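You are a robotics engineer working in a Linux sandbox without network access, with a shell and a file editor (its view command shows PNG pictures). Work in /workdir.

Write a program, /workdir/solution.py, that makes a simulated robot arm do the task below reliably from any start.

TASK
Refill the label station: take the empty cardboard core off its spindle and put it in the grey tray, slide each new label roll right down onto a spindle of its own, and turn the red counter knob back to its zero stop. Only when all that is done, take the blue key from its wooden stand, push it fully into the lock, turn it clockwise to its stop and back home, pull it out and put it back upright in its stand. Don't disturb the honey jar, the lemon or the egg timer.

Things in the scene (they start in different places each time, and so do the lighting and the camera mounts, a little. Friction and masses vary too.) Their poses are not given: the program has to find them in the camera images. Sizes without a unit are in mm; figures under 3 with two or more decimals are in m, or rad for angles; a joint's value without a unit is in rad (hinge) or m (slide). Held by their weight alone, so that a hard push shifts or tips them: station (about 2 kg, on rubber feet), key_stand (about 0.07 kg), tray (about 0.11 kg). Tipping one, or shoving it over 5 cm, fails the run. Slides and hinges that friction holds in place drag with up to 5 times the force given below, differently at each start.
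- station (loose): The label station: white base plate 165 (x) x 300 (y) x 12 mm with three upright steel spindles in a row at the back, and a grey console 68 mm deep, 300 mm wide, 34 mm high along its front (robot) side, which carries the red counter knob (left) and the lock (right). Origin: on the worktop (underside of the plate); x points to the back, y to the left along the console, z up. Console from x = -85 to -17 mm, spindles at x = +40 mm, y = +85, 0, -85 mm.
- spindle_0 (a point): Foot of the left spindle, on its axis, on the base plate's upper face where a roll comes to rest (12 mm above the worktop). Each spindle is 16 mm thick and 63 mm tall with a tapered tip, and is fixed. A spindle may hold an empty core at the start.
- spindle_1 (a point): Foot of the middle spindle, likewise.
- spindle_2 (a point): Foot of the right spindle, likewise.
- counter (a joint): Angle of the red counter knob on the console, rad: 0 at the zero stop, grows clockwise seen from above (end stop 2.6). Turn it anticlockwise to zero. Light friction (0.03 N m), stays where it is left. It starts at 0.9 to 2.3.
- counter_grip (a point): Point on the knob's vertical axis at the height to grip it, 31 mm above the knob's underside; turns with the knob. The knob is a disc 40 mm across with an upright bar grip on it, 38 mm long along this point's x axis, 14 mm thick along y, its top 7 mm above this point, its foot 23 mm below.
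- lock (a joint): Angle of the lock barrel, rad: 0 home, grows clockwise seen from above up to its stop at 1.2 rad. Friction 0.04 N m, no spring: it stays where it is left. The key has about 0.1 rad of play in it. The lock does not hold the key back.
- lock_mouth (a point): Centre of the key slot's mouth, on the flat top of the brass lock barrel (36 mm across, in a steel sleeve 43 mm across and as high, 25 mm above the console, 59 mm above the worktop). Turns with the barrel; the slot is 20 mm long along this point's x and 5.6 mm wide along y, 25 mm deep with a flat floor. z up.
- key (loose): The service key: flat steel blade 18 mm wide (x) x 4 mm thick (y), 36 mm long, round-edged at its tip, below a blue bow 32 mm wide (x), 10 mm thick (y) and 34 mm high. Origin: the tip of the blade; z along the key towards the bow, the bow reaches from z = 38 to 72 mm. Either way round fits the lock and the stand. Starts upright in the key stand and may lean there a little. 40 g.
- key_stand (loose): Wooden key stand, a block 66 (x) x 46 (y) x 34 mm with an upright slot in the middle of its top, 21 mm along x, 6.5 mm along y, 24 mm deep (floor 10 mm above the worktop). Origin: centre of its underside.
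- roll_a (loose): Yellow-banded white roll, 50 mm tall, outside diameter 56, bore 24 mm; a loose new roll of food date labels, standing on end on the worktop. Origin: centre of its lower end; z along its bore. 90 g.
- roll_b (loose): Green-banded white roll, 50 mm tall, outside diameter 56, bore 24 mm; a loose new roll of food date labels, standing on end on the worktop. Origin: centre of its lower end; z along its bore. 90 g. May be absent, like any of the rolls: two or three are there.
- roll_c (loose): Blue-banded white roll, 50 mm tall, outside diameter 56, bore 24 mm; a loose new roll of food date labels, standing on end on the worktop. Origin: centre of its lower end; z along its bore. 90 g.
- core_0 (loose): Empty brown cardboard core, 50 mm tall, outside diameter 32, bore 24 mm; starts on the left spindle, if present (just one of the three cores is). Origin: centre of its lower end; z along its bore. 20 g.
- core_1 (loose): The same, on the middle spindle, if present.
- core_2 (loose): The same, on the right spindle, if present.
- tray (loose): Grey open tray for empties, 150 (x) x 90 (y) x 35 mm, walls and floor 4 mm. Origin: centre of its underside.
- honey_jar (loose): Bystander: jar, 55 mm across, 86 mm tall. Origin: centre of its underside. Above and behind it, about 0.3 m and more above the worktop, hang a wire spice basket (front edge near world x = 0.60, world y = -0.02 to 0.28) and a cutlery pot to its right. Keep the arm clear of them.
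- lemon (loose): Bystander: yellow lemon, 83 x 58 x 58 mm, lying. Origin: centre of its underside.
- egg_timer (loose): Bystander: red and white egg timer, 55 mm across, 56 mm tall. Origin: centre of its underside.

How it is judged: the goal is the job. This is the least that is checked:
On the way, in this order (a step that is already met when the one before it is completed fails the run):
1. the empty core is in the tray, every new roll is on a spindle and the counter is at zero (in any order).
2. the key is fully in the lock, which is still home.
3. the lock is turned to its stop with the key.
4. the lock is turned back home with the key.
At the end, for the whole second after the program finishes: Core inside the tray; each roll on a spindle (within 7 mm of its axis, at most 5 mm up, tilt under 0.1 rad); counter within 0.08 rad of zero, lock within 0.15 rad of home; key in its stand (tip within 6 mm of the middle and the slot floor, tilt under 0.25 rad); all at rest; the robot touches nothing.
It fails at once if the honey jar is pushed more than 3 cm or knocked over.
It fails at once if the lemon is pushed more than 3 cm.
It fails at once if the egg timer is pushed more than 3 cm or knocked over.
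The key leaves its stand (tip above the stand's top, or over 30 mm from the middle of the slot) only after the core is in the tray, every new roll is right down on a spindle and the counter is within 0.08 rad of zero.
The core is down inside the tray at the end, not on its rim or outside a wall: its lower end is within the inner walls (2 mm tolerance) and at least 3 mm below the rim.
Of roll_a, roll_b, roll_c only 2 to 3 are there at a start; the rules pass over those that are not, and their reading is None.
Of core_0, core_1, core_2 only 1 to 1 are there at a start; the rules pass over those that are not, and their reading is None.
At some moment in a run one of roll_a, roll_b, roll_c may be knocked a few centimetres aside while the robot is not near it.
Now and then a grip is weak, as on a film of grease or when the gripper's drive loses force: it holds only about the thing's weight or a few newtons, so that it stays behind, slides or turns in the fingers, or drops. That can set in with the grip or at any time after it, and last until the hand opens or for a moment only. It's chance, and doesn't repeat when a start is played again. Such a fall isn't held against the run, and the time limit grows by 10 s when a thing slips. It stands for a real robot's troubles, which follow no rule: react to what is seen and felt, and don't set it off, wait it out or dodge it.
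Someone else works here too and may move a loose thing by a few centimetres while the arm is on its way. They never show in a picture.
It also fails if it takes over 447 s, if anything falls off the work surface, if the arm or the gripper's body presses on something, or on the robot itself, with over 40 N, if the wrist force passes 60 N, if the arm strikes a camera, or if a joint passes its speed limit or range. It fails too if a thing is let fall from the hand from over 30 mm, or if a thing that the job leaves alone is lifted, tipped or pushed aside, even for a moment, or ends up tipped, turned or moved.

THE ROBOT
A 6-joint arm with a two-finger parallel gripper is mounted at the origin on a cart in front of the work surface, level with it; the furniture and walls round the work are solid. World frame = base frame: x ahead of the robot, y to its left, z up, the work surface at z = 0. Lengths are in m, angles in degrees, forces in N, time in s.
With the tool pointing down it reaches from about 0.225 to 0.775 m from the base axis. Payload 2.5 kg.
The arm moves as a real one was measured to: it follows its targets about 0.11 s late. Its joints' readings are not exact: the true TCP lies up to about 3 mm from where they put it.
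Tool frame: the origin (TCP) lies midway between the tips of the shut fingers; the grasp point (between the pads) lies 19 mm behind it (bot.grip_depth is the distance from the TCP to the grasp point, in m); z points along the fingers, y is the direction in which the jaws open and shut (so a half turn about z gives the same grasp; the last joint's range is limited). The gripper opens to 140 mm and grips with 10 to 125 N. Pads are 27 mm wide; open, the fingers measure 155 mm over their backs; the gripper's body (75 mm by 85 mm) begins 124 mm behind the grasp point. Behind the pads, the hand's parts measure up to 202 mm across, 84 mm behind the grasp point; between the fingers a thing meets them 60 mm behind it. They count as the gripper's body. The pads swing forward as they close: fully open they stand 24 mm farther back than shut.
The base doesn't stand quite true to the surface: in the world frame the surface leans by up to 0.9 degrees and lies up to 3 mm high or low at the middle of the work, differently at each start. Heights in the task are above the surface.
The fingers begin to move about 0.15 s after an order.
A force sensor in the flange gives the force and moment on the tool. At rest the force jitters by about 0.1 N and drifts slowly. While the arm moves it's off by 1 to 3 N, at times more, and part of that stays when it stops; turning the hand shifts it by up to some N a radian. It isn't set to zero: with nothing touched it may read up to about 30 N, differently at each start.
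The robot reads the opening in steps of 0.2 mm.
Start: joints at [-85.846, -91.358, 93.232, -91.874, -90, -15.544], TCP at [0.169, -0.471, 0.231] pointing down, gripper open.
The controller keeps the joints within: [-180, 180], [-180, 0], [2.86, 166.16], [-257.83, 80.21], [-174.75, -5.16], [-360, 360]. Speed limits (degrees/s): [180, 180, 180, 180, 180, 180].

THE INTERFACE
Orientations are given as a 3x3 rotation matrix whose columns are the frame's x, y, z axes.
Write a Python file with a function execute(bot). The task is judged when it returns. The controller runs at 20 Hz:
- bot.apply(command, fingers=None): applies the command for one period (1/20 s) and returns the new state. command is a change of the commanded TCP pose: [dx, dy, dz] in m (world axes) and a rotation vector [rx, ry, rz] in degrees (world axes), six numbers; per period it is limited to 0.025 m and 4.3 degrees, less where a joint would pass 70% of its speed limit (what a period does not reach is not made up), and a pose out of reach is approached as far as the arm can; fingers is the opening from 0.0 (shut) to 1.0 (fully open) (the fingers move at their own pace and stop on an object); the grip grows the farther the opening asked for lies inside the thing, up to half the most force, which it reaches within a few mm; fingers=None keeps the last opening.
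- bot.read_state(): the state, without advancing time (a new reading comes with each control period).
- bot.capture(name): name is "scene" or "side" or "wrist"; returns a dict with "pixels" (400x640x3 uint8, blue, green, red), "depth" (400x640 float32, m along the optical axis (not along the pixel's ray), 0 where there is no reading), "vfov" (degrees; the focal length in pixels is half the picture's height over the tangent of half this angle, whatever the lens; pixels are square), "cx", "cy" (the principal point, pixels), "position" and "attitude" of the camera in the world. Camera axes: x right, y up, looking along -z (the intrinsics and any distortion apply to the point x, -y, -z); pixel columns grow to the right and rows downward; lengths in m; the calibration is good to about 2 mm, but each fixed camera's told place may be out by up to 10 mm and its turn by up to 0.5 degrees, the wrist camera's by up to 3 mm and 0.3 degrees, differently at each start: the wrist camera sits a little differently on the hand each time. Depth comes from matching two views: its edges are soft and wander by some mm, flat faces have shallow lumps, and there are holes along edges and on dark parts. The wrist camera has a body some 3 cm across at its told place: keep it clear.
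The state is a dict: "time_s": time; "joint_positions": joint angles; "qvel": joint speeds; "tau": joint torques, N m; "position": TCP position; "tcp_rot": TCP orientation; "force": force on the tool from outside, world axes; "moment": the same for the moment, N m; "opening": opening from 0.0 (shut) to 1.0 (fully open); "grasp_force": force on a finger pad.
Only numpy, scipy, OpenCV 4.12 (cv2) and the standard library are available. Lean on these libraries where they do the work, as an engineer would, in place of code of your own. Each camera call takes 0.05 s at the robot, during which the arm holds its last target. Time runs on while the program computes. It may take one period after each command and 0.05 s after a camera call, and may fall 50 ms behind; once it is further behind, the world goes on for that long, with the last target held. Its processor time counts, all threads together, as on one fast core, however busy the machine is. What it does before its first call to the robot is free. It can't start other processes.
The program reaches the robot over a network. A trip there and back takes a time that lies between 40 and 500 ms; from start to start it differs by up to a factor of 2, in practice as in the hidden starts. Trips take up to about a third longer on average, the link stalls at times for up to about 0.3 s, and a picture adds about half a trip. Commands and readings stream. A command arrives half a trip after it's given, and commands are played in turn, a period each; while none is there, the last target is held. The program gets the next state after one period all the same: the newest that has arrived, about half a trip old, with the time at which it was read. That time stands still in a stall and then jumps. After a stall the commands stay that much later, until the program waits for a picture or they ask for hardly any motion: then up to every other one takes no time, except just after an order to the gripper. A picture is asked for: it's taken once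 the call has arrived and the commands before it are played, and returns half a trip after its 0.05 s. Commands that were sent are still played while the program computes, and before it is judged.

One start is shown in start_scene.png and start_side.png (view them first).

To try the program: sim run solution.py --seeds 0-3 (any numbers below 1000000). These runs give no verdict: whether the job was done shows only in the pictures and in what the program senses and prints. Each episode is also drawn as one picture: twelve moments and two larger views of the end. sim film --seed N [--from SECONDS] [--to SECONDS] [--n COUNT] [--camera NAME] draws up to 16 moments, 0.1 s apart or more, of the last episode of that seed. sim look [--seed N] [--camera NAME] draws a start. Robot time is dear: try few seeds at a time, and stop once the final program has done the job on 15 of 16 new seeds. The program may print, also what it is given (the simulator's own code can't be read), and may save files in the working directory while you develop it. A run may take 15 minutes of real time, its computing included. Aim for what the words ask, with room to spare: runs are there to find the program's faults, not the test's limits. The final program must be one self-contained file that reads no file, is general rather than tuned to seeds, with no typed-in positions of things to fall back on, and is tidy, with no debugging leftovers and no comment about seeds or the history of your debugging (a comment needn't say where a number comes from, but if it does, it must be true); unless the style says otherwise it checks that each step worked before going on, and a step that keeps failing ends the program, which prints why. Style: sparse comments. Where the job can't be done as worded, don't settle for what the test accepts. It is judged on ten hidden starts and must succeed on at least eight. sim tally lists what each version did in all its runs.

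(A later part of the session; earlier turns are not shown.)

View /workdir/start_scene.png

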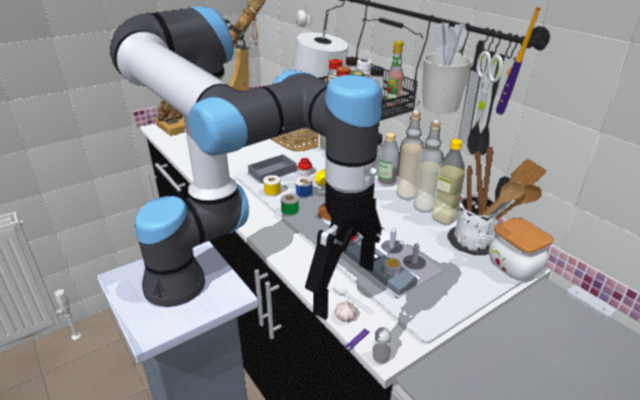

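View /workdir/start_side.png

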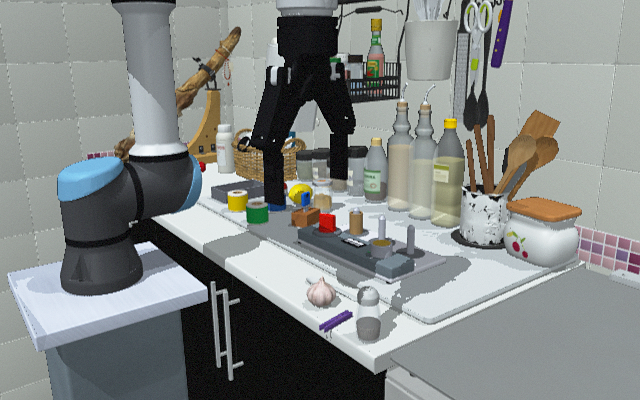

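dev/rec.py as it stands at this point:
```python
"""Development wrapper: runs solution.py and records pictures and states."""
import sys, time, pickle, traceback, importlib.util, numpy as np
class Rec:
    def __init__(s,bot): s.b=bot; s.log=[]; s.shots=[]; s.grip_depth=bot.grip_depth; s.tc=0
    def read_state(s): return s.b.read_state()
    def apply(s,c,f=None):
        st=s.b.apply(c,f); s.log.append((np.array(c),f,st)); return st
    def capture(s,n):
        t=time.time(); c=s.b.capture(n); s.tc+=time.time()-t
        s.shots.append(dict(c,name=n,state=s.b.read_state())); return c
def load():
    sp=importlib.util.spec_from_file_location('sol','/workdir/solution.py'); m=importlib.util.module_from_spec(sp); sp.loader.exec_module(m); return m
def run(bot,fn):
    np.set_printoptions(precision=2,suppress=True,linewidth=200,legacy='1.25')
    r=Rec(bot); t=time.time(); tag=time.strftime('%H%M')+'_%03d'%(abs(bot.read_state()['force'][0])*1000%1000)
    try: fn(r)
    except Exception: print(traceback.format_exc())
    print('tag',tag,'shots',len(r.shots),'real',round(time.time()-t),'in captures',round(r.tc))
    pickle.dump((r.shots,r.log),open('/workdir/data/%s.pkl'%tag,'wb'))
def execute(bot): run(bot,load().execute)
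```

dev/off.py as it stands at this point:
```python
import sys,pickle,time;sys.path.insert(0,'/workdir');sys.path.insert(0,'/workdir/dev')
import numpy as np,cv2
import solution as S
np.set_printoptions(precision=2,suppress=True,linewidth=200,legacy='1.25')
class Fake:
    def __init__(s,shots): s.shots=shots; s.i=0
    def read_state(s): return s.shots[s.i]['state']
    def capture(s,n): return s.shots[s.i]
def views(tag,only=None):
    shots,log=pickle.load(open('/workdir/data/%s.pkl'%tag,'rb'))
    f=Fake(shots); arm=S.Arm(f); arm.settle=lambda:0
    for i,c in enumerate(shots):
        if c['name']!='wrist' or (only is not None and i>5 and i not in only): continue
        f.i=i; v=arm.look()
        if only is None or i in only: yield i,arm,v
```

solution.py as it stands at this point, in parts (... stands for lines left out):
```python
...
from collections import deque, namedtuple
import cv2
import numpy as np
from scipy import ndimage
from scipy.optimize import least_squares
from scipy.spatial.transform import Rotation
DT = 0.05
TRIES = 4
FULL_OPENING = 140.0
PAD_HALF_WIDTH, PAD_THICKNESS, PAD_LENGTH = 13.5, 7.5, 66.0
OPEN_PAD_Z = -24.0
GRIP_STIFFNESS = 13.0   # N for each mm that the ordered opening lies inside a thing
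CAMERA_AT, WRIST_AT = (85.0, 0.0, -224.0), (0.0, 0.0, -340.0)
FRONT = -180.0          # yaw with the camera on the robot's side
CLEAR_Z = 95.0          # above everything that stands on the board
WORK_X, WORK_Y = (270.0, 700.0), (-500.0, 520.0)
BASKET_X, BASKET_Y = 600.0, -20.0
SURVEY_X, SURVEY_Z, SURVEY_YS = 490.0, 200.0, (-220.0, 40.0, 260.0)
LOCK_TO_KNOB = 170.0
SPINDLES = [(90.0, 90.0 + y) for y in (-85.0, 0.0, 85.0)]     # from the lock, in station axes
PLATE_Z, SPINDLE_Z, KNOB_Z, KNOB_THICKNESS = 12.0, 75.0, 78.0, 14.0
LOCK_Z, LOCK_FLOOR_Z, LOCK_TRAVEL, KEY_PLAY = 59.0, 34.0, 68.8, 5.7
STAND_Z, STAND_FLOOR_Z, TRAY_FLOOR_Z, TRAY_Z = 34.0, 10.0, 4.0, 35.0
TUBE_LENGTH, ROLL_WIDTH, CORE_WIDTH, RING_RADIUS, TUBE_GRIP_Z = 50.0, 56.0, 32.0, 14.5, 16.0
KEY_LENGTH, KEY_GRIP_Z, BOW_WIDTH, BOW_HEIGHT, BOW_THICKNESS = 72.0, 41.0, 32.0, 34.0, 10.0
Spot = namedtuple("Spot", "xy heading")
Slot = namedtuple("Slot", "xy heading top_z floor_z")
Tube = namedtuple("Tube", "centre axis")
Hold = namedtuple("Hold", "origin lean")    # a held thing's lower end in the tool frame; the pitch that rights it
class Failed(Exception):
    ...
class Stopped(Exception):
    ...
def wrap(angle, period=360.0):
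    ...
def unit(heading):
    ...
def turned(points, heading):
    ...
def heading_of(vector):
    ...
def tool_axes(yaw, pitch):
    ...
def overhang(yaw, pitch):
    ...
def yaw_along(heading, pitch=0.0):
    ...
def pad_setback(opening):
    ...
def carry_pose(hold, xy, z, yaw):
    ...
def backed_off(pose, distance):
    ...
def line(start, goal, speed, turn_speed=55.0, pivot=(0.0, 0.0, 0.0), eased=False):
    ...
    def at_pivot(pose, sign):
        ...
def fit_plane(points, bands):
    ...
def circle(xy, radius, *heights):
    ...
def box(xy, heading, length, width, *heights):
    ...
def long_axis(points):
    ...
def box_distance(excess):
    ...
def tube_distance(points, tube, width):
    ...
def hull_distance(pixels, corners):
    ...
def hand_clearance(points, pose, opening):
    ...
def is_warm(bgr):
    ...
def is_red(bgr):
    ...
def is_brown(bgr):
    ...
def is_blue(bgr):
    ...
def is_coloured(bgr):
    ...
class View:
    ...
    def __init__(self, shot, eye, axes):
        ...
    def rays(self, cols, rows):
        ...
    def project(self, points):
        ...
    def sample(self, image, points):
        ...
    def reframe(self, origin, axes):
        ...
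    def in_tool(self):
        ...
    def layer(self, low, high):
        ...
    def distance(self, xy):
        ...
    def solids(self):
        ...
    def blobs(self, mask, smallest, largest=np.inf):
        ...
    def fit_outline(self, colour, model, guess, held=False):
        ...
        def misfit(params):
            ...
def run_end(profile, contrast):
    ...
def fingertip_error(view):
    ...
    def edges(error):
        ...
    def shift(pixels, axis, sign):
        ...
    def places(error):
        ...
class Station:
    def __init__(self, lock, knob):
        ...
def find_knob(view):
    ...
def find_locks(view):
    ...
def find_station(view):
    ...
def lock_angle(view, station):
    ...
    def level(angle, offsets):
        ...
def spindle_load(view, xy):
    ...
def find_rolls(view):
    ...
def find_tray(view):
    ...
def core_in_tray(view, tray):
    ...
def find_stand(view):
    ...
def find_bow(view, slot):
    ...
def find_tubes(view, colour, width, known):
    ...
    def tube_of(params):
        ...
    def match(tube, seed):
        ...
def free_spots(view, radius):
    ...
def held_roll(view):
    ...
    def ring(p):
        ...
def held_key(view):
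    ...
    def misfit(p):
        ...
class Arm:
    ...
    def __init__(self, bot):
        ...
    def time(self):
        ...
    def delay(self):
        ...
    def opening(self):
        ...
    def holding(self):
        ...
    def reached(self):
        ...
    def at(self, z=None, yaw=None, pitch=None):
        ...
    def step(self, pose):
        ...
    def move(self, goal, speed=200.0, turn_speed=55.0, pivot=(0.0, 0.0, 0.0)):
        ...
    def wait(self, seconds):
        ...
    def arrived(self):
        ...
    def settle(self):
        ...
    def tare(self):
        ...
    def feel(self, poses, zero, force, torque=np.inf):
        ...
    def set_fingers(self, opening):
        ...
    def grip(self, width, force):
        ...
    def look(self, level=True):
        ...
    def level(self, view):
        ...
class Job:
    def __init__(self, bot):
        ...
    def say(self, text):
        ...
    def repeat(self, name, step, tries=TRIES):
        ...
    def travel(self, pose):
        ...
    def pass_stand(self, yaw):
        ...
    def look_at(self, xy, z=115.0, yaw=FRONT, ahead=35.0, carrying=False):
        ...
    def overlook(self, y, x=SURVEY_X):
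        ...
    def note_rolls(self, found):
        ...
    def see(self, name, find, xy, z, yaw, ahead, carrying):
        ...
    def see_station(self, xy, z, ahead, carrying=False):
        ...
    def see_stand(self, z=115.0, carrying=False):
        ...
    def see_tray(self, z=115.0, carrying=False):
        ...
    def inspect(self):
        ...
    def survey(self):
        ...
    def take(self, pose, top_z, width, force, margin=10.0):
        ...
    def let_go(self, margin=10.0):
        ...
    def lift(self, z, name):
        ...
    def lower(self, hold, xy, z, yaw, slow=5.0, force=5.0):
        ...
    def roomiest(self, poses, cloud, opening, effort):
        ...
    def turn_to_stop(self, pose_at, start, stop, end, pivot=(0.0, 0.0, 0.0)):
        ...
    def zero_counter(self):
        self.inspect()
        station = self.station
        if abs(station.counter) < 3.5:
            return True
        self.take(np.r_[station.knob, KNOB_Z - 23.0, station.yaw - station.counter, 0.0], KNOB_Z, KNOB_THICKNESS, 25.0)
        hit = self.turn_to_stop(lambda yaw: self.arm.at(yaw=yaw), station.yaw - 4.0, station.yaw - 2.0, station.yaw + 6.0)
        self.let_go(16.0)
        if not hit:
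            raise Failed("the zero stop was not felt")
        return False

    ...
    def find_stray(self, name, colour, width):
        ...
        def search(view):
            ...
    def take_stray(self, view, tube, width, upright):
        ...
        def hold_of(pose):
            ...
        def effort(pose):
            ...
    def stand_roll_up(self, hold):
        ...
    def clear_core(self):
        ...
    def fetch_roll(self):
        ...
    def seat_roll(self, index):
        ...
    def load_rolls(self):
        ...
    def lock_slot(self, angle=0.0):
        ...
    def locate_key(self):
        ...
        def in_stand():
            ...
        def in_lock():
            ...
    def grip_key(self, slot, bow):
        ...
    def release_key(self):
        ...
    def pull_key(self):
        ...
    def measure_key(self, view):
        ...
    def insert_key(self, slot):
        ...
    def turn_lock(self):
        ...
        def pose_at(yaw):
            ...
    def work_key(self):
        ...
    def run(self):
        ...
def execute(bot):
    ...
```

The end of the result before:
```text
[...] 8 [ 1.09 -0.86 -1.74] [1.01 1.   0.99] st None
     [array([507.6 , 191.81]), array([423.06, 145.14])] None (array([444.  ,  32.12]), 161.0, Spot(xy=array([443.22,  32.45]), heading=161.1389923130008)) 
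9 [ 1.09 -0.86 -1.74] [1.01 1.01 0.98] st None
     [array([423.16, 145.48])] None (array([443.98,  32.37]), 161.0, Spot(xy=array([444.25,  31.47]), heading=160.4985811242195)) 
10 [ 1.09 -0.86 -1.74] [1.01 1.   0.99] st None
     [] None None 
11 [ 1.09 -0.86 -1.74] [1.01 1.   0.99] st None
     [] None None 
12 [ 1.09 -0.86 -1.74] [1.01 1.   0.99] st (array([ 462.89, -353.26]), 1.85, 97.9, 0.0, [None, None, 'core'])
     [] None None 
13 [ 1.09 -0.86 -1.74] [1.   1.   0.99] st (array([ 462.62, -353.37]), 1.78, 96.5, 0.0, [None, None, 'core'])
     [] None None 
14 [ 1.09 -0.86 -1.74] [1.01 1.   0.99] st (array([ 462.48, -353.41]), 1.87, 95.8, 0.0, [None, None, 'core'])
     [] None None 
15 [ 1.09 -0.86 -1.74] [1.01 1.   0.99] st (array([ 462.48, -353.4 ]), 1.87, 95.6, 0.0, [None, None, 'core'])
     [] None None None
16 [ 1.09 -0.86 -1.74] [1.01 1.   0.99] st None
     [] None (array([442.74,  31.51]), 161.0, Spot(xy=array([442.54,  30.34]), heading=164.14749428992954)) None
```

```bash
cd /workdir; python3 - <<'E'
s=open('solution.py').read()
s=s.replace('''        station = self.station
        if abs(station.counter) < 3.5:
            return True
''','''        station = self.station
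''').replace('''            raise Failed("the zero stop was not felt")
        return False''','''            raise Failed("the zero stop was not felt")
        return True''')
open('solution.py','w').write(s)
E
time sim run dev/rec.py --seeds 3-6
```

```text
seed 3: ran (176.1 s, 5.73 s of it while the program computed)
  peaks (forces smoothed over 0.04 s; joint_speed as a share of its limit): {'wrist_N': 11.56, 'joint_speed': 0.64}; upsets: ['roll_a was moved 25 mm at 4.8 s', 'roll_c knocked at 36.8 s']
  printed:
           [[1.09, -0.84, -1.77], [1.08, -0.84, -1.76], [1.08, -0.83, -1.72]] 0.6 [array([424.99, 146.04]), array([509.49, 192.7 ]), array([432.9 , 258.52])] Spot(xy=array([499.09, 372.12]), heading=3.289820671081543) Slot(xy=array([445.93,  32.81]), heading=160.82483981636787, top_z=34.0, floor_z=10.0)
    [  8.8 s] survey: done
          station [ 462.63 -353.68] 1.81 97.8
          loads [None, None, 'core']
          grip 12.6 30.3
          stop True 2.7 0.0 30.3
    [ 26.6 s] counter: done
          station [ 462.41 -354.08] 2.05 -1.1
          loads [None, None, 'core']
          grip 30.0 16.7
    [ 48.2 s] core: done
          roll [ 424.06  145.92   16.   -180.      0.  ] 29.3
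          grip 54.3 8.2
          station [ 462.35 -353.95] 2.06 -1.7
          hold Hold(origin=array([ 0.29,  0.1 , 16.6 ]), lean=0.17812868802835968)
          seat 11.5
          station [ 462.39 -353.96] 2.04 -1.3
          loads ['roll', None, None]
          roll [ 432.19  259.39   16.   -180.      0.  ] 18.6
          grip 54.8 35.0
          station [ 462.33 -353.95] 2.05 -1.8
          hold Hold(origin=array([ 0.01,  0.11, 16.73]), lean=0.13644881183278867)
          seat 11.8
          station [ 462.4  -354.03] 2.04 -1.7
          loads ['roll', 'roll', None]
          roll [ 487.48  265.15   16.   -180.      0.  ] 15.1
          grip 54.4 24.3
          station [ 462.33 -353.95] 2.04 -1.8
          hold Hold(origin=array([-0.09,  0.11, 16.64]), lean=0.17966145005419384)
          seat 12.1
          station [ 462.39 -354.05] 2.04 -1.6
          loads ['roll', 'roll', 'roll']
    [122.9 s] rolls: done
          grip 8.8 33.6
          station [ 461.47 -354.15] 1.8 -2.5
          blade -0.33 0.15 [-0.38 41.53]
          key Hold(origin=array([-0.71,  0.  , 41.53]), lean=0.4900144252221753)
          lock -1.0
          floor True -0.46 [-0.3 -0.2  0.9]
          stop True -3.3 0.0 31.5
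          stop True 3.9 0.0 31.6
          station [ 461.51 -354.07] 1.81 -3.8
          blade -0.6 0.1 [-0.19 41.52]
          key Hold(origin=array([-0.79,  0.  , 41.52]), lean=0.7309320810940484)
          lock -1.0
          blade -0.48 -0.01 [-0.22 41.54]
          key Hold(origin=array([-0.7 ,  0.  , 41.54]), lean=0.4919406887338192)
          floor True -0.81 [ 1.2 -0.3  2.3]
    [174.2 s] key: done
    tag 0711_492 shots 22 real 408 in captures 86
seed 4: ran (169.41 s, 5.24 s of it while the program computed)
  peaks (forces smoothed over 0.04 s; joint_speed as a share of its limit): {'wrist_N': 15.15, 'joint_speed': 0.64}
  printed:
           [[1.56, -0.75, 1.92], [1.38, -0.74, 1.89], [1.56, -0.73, 1.91]] 0.6 [array([431.54, 123.41]), array([437.63, 254.56]), array([515.71, 185.66])] Spot(xy=array([485.42, 368.67]), heading=2.7578327655792236) Slot(xy=array([487.56,  30.87]), heading=161.7116153565353, top_z=34.0, floor_z=10.0)
    [  8.5 s] survey: done
          station [ 473.69 -323.75] -6.61 80.5
          loads [None, None, 'core']
          grip 12.6 30.5
          stop True 2.5 0.0 30.4
    [ 25.0 s] counter: done
          station [ 473.44 -323.96] -6.51 0.2
          loads [None, None, 'core']
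          grip 30.2 16.9
    [ 46.6 s] core: done
          roll [ 430.12  123.25   16.   -187.5     0.  ] 29.2
          grip 54.4 25.7
          station [ 473.5  -323.78] -6.52 -1.2
          hold Hold(origin=array([ 0.01,  0.03, 16.43]), lean=0.08999057922241915)
          seat 11.8
          station [ 473.56 -323.83] -6.5 -1.3
          loads ['roll', None, None]
          roll [ 514.91  185.41   16.   -187.5     0.  ] 33.4
          grip 54.1 18.2
          station [ 473.47 -323.74] -6.53 -2.2
          hold Hold(origin=array([-0.01,  0.03, 16.36]), lean=0.14045221470352223)
          seat 12.1
          station [ 473.52 -323.91] -6.5 -0.5
          loads ['roll', 'roll', None]
          roll [ 437.56  254.97   16.   -187.5     0.  ] 18.8
          grip 54.3 20.3
          station [ 473.5  -323.77] -6.52 -1.7
          hold Hold(origin=array([ 0.03,  0.02, 16.34]), lean=0.15935926394348104)
          seat 12.4
          station [ 473.41 -323.96] -6.52 -0.5
          loads ['roll', 'roll', 'roll']
    [119.4 s] rolls: done
          grip 8.8 33.9
          station [ 472.55 -323.52] -6.74 -0.5
          blade -0.31 -0.11 [-1.45 41.2 ]
          key Hold(origin=array([-1.76,  0.  , 41.21]), lean=0.21827285212623426)
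          lock 0.0
          floor True -0.12 [0.1 0.8 3.4]
          stop True -3.1 0.0 31.5
          stop True 3.3 0.0 31.6
          station [ 472.64 -323.43] -6.75 -0.8
          blade 0.36 0.35 [-1.72 41.27]
          key Hold(origin=array([-1.35,  0.  , 41.27]), lean=-0.026560291576817108)
          lock -1.0
          blade -0.27 -0.45 [-1.05 41.28]
          key Hold(origin=array([-1.32,  0.  , 41.28]), lean=-0.16734790213874634)
          floor True -0.46 [0.7 0.3 2.5]
    [167.8 s] key: done
    tag 0711_473 shots 22 real 411 in captures 88
seed 5: ran (161.75 s, 5.44 s of it while the program computed)
  peaks (forces smoothed over 0.04 s; joint_speed as a share of its limit): {'wrist_N': 14.88, 'joint_speed': 0.64}; upsets: ['roll_c knocked at 61.8 s']
  printed:
           [[3.2, 0.02, 0.8], [3.2, 0.01, 0.8], [3.24, 0.01, 0.79]] 0.53 [array([433.44, 128.59]), array([524.21, 182.77]), array([429.84, 253.26])] Spot(xy=array([477.11, 368.09]), heading=179.67125701904297) Slot(xy=array([441.73,  31.42]), heading=154.10904207159504, top_z=34.0, floor_z=10.0)
    [  8.1 s] survey: done
          station [ 474.29 -302.87] -3.43 95.2
          loads ['core', None, None]
          grip 12.6 30.3
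          stop True 2.9 0.0 30.1
    [ 24.6 s] counter: done
          station [ 474.28 -303.  ] -3.32 -0.1
          loads ['core', None, None]
          grip 30.0 16.7
    [ 45.4 s] core: done
          roll [ 432.87  128.23   16.   -180.      0.  ] 13.2
          grip 54.6 30.4
          station [ 474.31 -302.92] -3.32 -0.4
          hold Hold(origin=array([-0.34,  0.02, 16.58]), lean=0.22579970342778893)
          seat 12.1
          station [ 474.31 -302.85] -3.33 -0.5
          loads ['roll', None, None]
          roll [ 524.03  182.57   16.   -180.      0.  ] 35.9
          grip 54.6 32.3
          station [ 474.31 -302.92] -3.32 0.2
          hold Hold(origin=array([-0.17,  0.  , 16.58]), lean=0.11531969521488228)
          seat 12.1
          station [ 474.32 -302.95] -3.31 -0.3
          loads ['roll', 'roll', None]
          roll [ 448.98  210.91   16.   -180.      0.  ] 62.1
          grip 54.4 24.7
          station [ 474.29 -302.94] -3.33 0.3
          hold Hold(origin=array([-0.3 ,  0.02, 16.58]), lean=0.23105735987346201)
          seat 12.1
          station [ 474.27 -303.  ] -3.32 0.6
          loads ['roll', 'roll', 'roll']
    [113.6 s] rolls: done
          grip 8.8 33.8
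          station [ 473.62 -302.95] -3.56 -2.1
          blade 0.19 0.52 [-0.97 41.43]
          key Hold(origin=array([-0.78,  0.  , 41.43]), lean=0.32600130668592087)
          lock -1.0
          floor True -0.46 [0.6 0.3 2.8]
          stop True -2.9 0.0 31.5
          stop True 3.7 0.0 31.6
          station [ 473.73 -302.85] -3.57 -2.8
          blade 0.17 0.59 [-1.19 41.4 ]
          key Hold(origin=array([-1.02,  0.  , 41.4 ]), lean=0.4162878085648053)
          lock -1.0
          blade 0.19 0.3 [-0.98 41.37]
          key Hold(origin=array([-0.79,  0.  , 41.37]), lean=0.10035389995588179)
          floor True -0.63 [-0.2  0.7  5.3]
    [159.9 s] key: done
    tag 0711_904 shots 22 real 391 in captures 88
seed 6: ran (172.78 s, 5.78 s of it while the program computed)
  peaks (forces smoothed over 0.04 s; joint_speed as a share of its limit): {'wrist_N': 19.83, 'joint_speed': 0.63}; upsets: ['roll_a knocked at 21.8 s']
  printed:
           [[0.82, 0.07, -2.61], [0.8, 0.06, -2.58], [0.8, 0.07, -2.55]] 0.58 [array([423.83, 125.7 ]), array([518.35, 189.13]), array([437.99, 259.29])] Spot(xy=array([499.44, 373.95]), heading=3.6194887161254883) Slot(xy=array([489.26,  38.64]), heading=163.7257849108101, top_z=34.0, floor_z=10.0)
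    [  8.6 s] survey: done
          station [ 481.15 -343.32] 6.84 98.0
          loads [None, 'core', None]
          grip 12.6 30.9
          stop True 2.5 0.0 30.8
    [ 26.3 s] counter: done
          station [ 481.09 -343.46] 6.89 -0.3
          loads [None, 'core', None]
          grip 30.2 17.0
    [ 48.3 s] core: done
          roll [ 422.78  125.96   16.   -172.5     0.  ] 21.5
          grip 54.8 34.4
          station [ 481.18 -343.27] 6.91 -1.0
          hold Hold(origin=array([-0.26,  0.02, 16.16]), lean=0.2054395245887403)
          seat 12.1
          station [ 481.17 -343.3 ] 6.9 -0.7
          loads ['roll', None, None]
          roll [ 533.17  258.58   16.   -172.5     0.  ] 24.3
          grip 54.4 24.0
          station [ 481.14 -343.25] 6.89 -1.0
          hold Hold(origin=array([-0.6 ,  0.04, 15.93]), lean=0.26025187819452295)
          seat 12.4
          station [ 481.12 -343.43] 6.9 0.5
          loads ['roll', 'roll', None]
          roll [ 437.97  259.76   16.   -172.5     0.  ] 17.9
          grip 54.1 15.3
          station [ 481.18 -343.25] 6.91 -1.0
          hold Hold(origin=array([-0.13,  0.04, 15.96]), lean=0.2036824183691369)
          seat 12.6
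          station [ 481.1  -343.47] 6.89 0.4
          loads ['roll', 'roll', 'roll']
    [122.0 s] rolls: done
          grip 8.8 34.3
          station [ 480.29 -342.99] 6.67 -2.0
          blade 0.26 0.4 [-1.23 41.02]
          key Hold(origin=array([-0.96,  0.  , 41.02]), lean=0.1258635489555509)
          lock -1.0
          floor True 0.23 [0.1 0.5 2.2]
          stop True -3.9 0.0 31.9
          stop True 3.9 0.0 31.5
          station [ 480.38 -342.86] 6.62 -2.2
          blade 0.29 0.45 [-1.27 41.02]
          key Hold(origin=array([-0.97,  0.  , 41.02]), lean=0.14345201369034138)
          lock -1.0
          blade 1.09 1.09 [-2.09 40.89]
          key Hold(origin=array([-1.  ,  0.  , 40.91]), lean=-0.05275584227538577)
          floor True -0.12 [0.7 0.3 3.1]
    [171.1 s] key: done
    tag 0711_625 shots 22 real 424 in captures 89
seed 3 drawn, picture: /workdir/pics/film_10_3.png
seed 4 drawn, picture: /workdir/pics/film_10_4.png
seed 5 drawn, picture: /workdir/pics/film_10_5.png
seed 6 drawn, picture: /workdir/pics/film_10_6.png
4 run

real	7m36.520s
user	0m0.056s
sys	0m0.012s
```

View /workdir/pics/film_10_6.png

```bash
cd /workdir; cat > dev/t6.py <<'E'
from off import *
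ims=[]
for tag in ('0711_492','0711_473','0711_904','0711_625'):
    A,L=pickle.load(open('data/%s.pkl'%tag,'rb'))
    ims.append(np.hstack([cv2.resize(A[i]['pixels'],None,fx=.75,fy=.75,interpolation=3) for i in (2,15,17)]))
    qv=np.array([l[2]['qvel'] for l in L]);i=np.unravel_index(abs(qv).argmax(),qv.shape);print(tag,qv[i],i,L[i[0]][2]['time_s'],np.abs([l[0] for l in L]).max(0))
    g=np.array([l[2]['grasp_force'] for l in L]); print([round(g[k],0) for k in range(0,len(L),40)])
cv2.imwrite('pics/a.png',np.vstack(ims))
E
python3 dev/t6.py
```

View /workdir/pics/a.png

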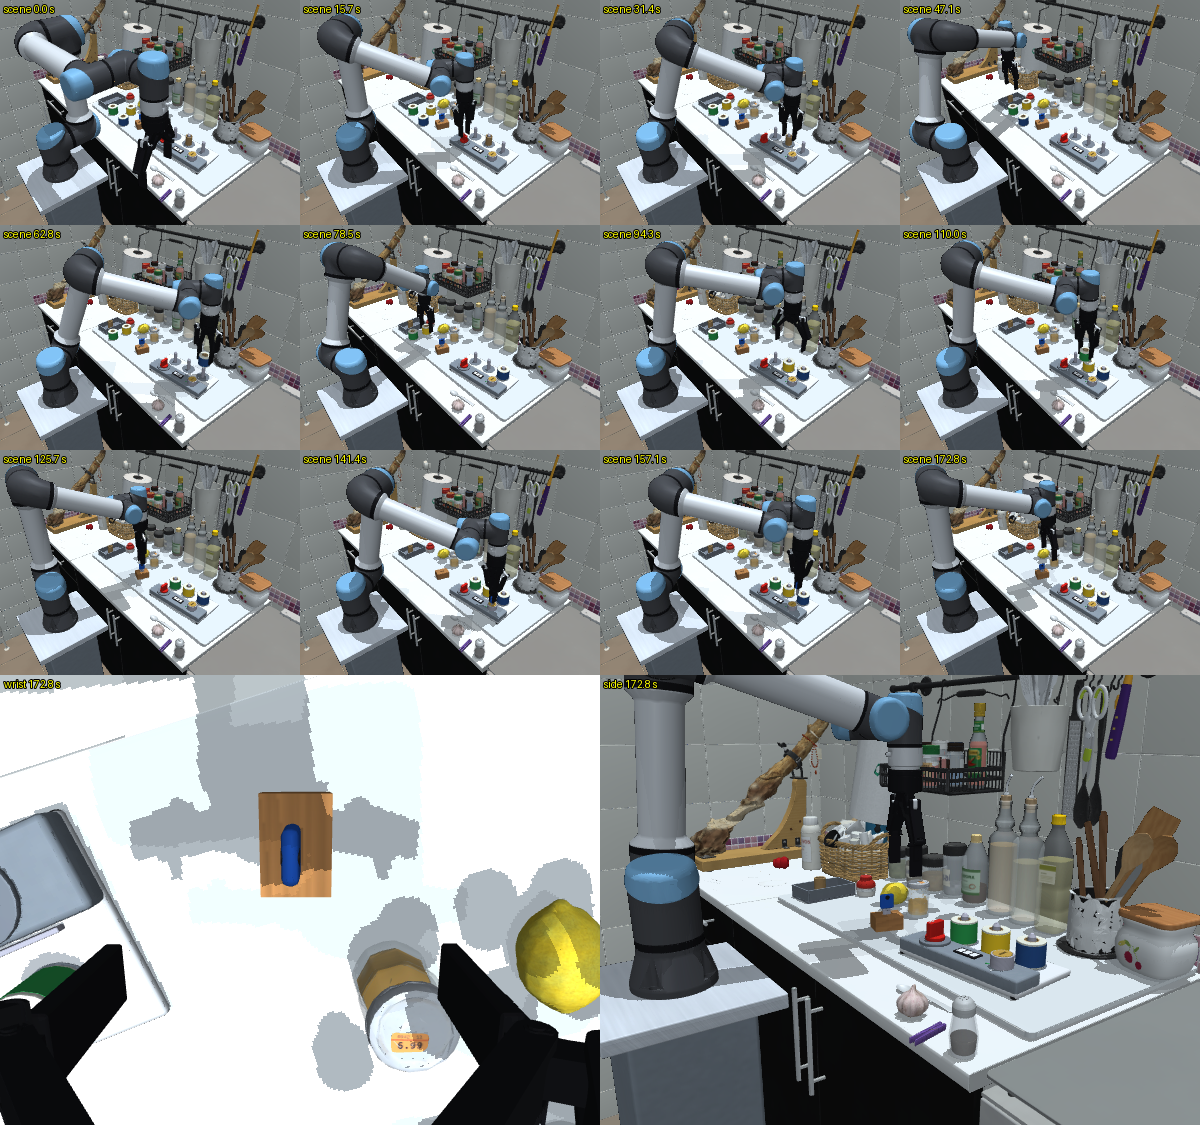

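```text
0711_492 115.6531143755684 (29, 5) 1.3417 [0.01 0.01 0.01 0.09 0.94 4.07]
[0.0, 0.0, 0.0, 0.0, 0.0, 0.0, 0.0, 0.0, 30.0, 30.0, 30.0, 30.0, 0.0, 0.0, 0.0, 17.0, 17.0, 17.0, 17.0, 17.0, 17.0, 0.0, 0.0, 0.0, 0.0, 15.0, 20.0, 20.0, 20.0, 20.0, 0.0, 0.0, 0.0, 0.0, 0.0, 29.0, 23.0, 23.0, 23.0, 23.0, 23.0, 0.0, 0.0, 0.0, 0.0, 0.0, 23.0, 21.0, 21.0, 21.0, 21.0, 21.0, 0.0, 0.0, 0.0, 0.0, 0.0, 0.0, 27.0, 32.0, 32.0, 32.0, 32.0, 32.0, 32.0, 32.0, 31.0, 32.0, 32.0, 32.0, 32.0, 32.0, 32.0, 32.0, 32.0, 32.0, 32.0, 32.0, 0.0]
0711_473 115.6623796248293 (29, 5) 1.3083 [0.01 0.01 0.01 0.35 0.4  4.02]
[0.0, 0.0, 0.0, 0.0, 0.0, 0.0, 0.0, 0.0, 30.0, 30.0, 30.0, 0.0, 0.0, 0.0, 10.0, 17.0, 17.0, 17.0, 17.0, 17.0, 0.0, 0.0, 0.0, 0.0, 20.0, 21.0, 21.0, 21.0, 21.0, 21.0, 0.0, 0.0, 0.0, 0.0, 0.0, 18.0, 18.0, 18.0, 18.0, 18.0, 2.0, 0.0, 0.0, 0.0, 0.0, 15.0, 20.0, 20.0, 20.0, 20.0, 20.0, 0.0, 0.0, 0.0, 0.0, 0.0, 0.0, 34.0, 32.0, 32.0, 32.0, 32.0, 32.0, 32.0, 31.0, 31.0, 32.0, 32.0, 32.0, 32.0, 32.0, 32.0, 32.0, 32.0, 32.0, 0.0]
0711_904 115.57669348016826 (31, 5) 1.4833 [0.01 0.01 0.01 0.63 0.12 4.08]
[0.0, 0.0, 0.0, 0.0, 0.0, 0.0, 0.0, 24.0, 30.0, 30.0, 30.0, 0.0, 0.0, 0.0, 10.0, 17.0, 17.0, 17.0, 17.0, 17.0, 0.0, 0.0, 0.0, 0.0, 22.0, 22.0, 22.0, 22.0, 22.0, 0.0, 0.0, 0.0, 0.0, 0.0, 22.0, 22.0, 22.0, 22.0, 23.0, 0.0, 0.0, 0.0, 0.0, 19.0, 21.0, 21.0, 21.0, 21.0, 21.0, 0.0, 0.0, 0.0, 0.0, 0.0, 27.0, 32.0, 32.0, 32.0, 32.0, 32.0, 32.0, 32.0, 31.0, 31.0, 32.0, 32.0, 32.0, 32.0, 32.0, 32.0, 32.0, 32.0, 0.0]
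0711_625 110.8392958374204 (34, 5) 1.6083 [0.01 0.01 0.01 0.09 0.52 4.08]
[0.0, 0.0, 0.0, 0.0, 0.0, 0.0, 0.0, 0.0, 31.0, 31.0, 31.0, 31.0, 0.0, 0.0, 0.0, 17.0, 17.0, 17.0, 17.0, 17.0, 17.0, 0.0, 0.0, 0.0, 0.0, 34.0, 22.0, 22.0, 22.0, 22.0, 22.0, 0.0, 0.0, 0.0, 0.0, 18.0, 21.0, 21.0, 21.0, 21.0, 21.0, 0.0, 0.0, 0.0, 0.0, 0.0, 8.0, 15.0, 15.0, 15.0, 15.0, 15.0, 0.0, 0.0, 0.0, 0.0, 0.0, 0.0, 34.0, 32.0, 32.0, 32.0, 32.0, 32.0, 32.0, 31.0, 31.0, 31.0, 31.0, 31.0, 31.0, 31.0, 31.0, 31.0, 31.0, 31.0, 32.0, 0.0]
```

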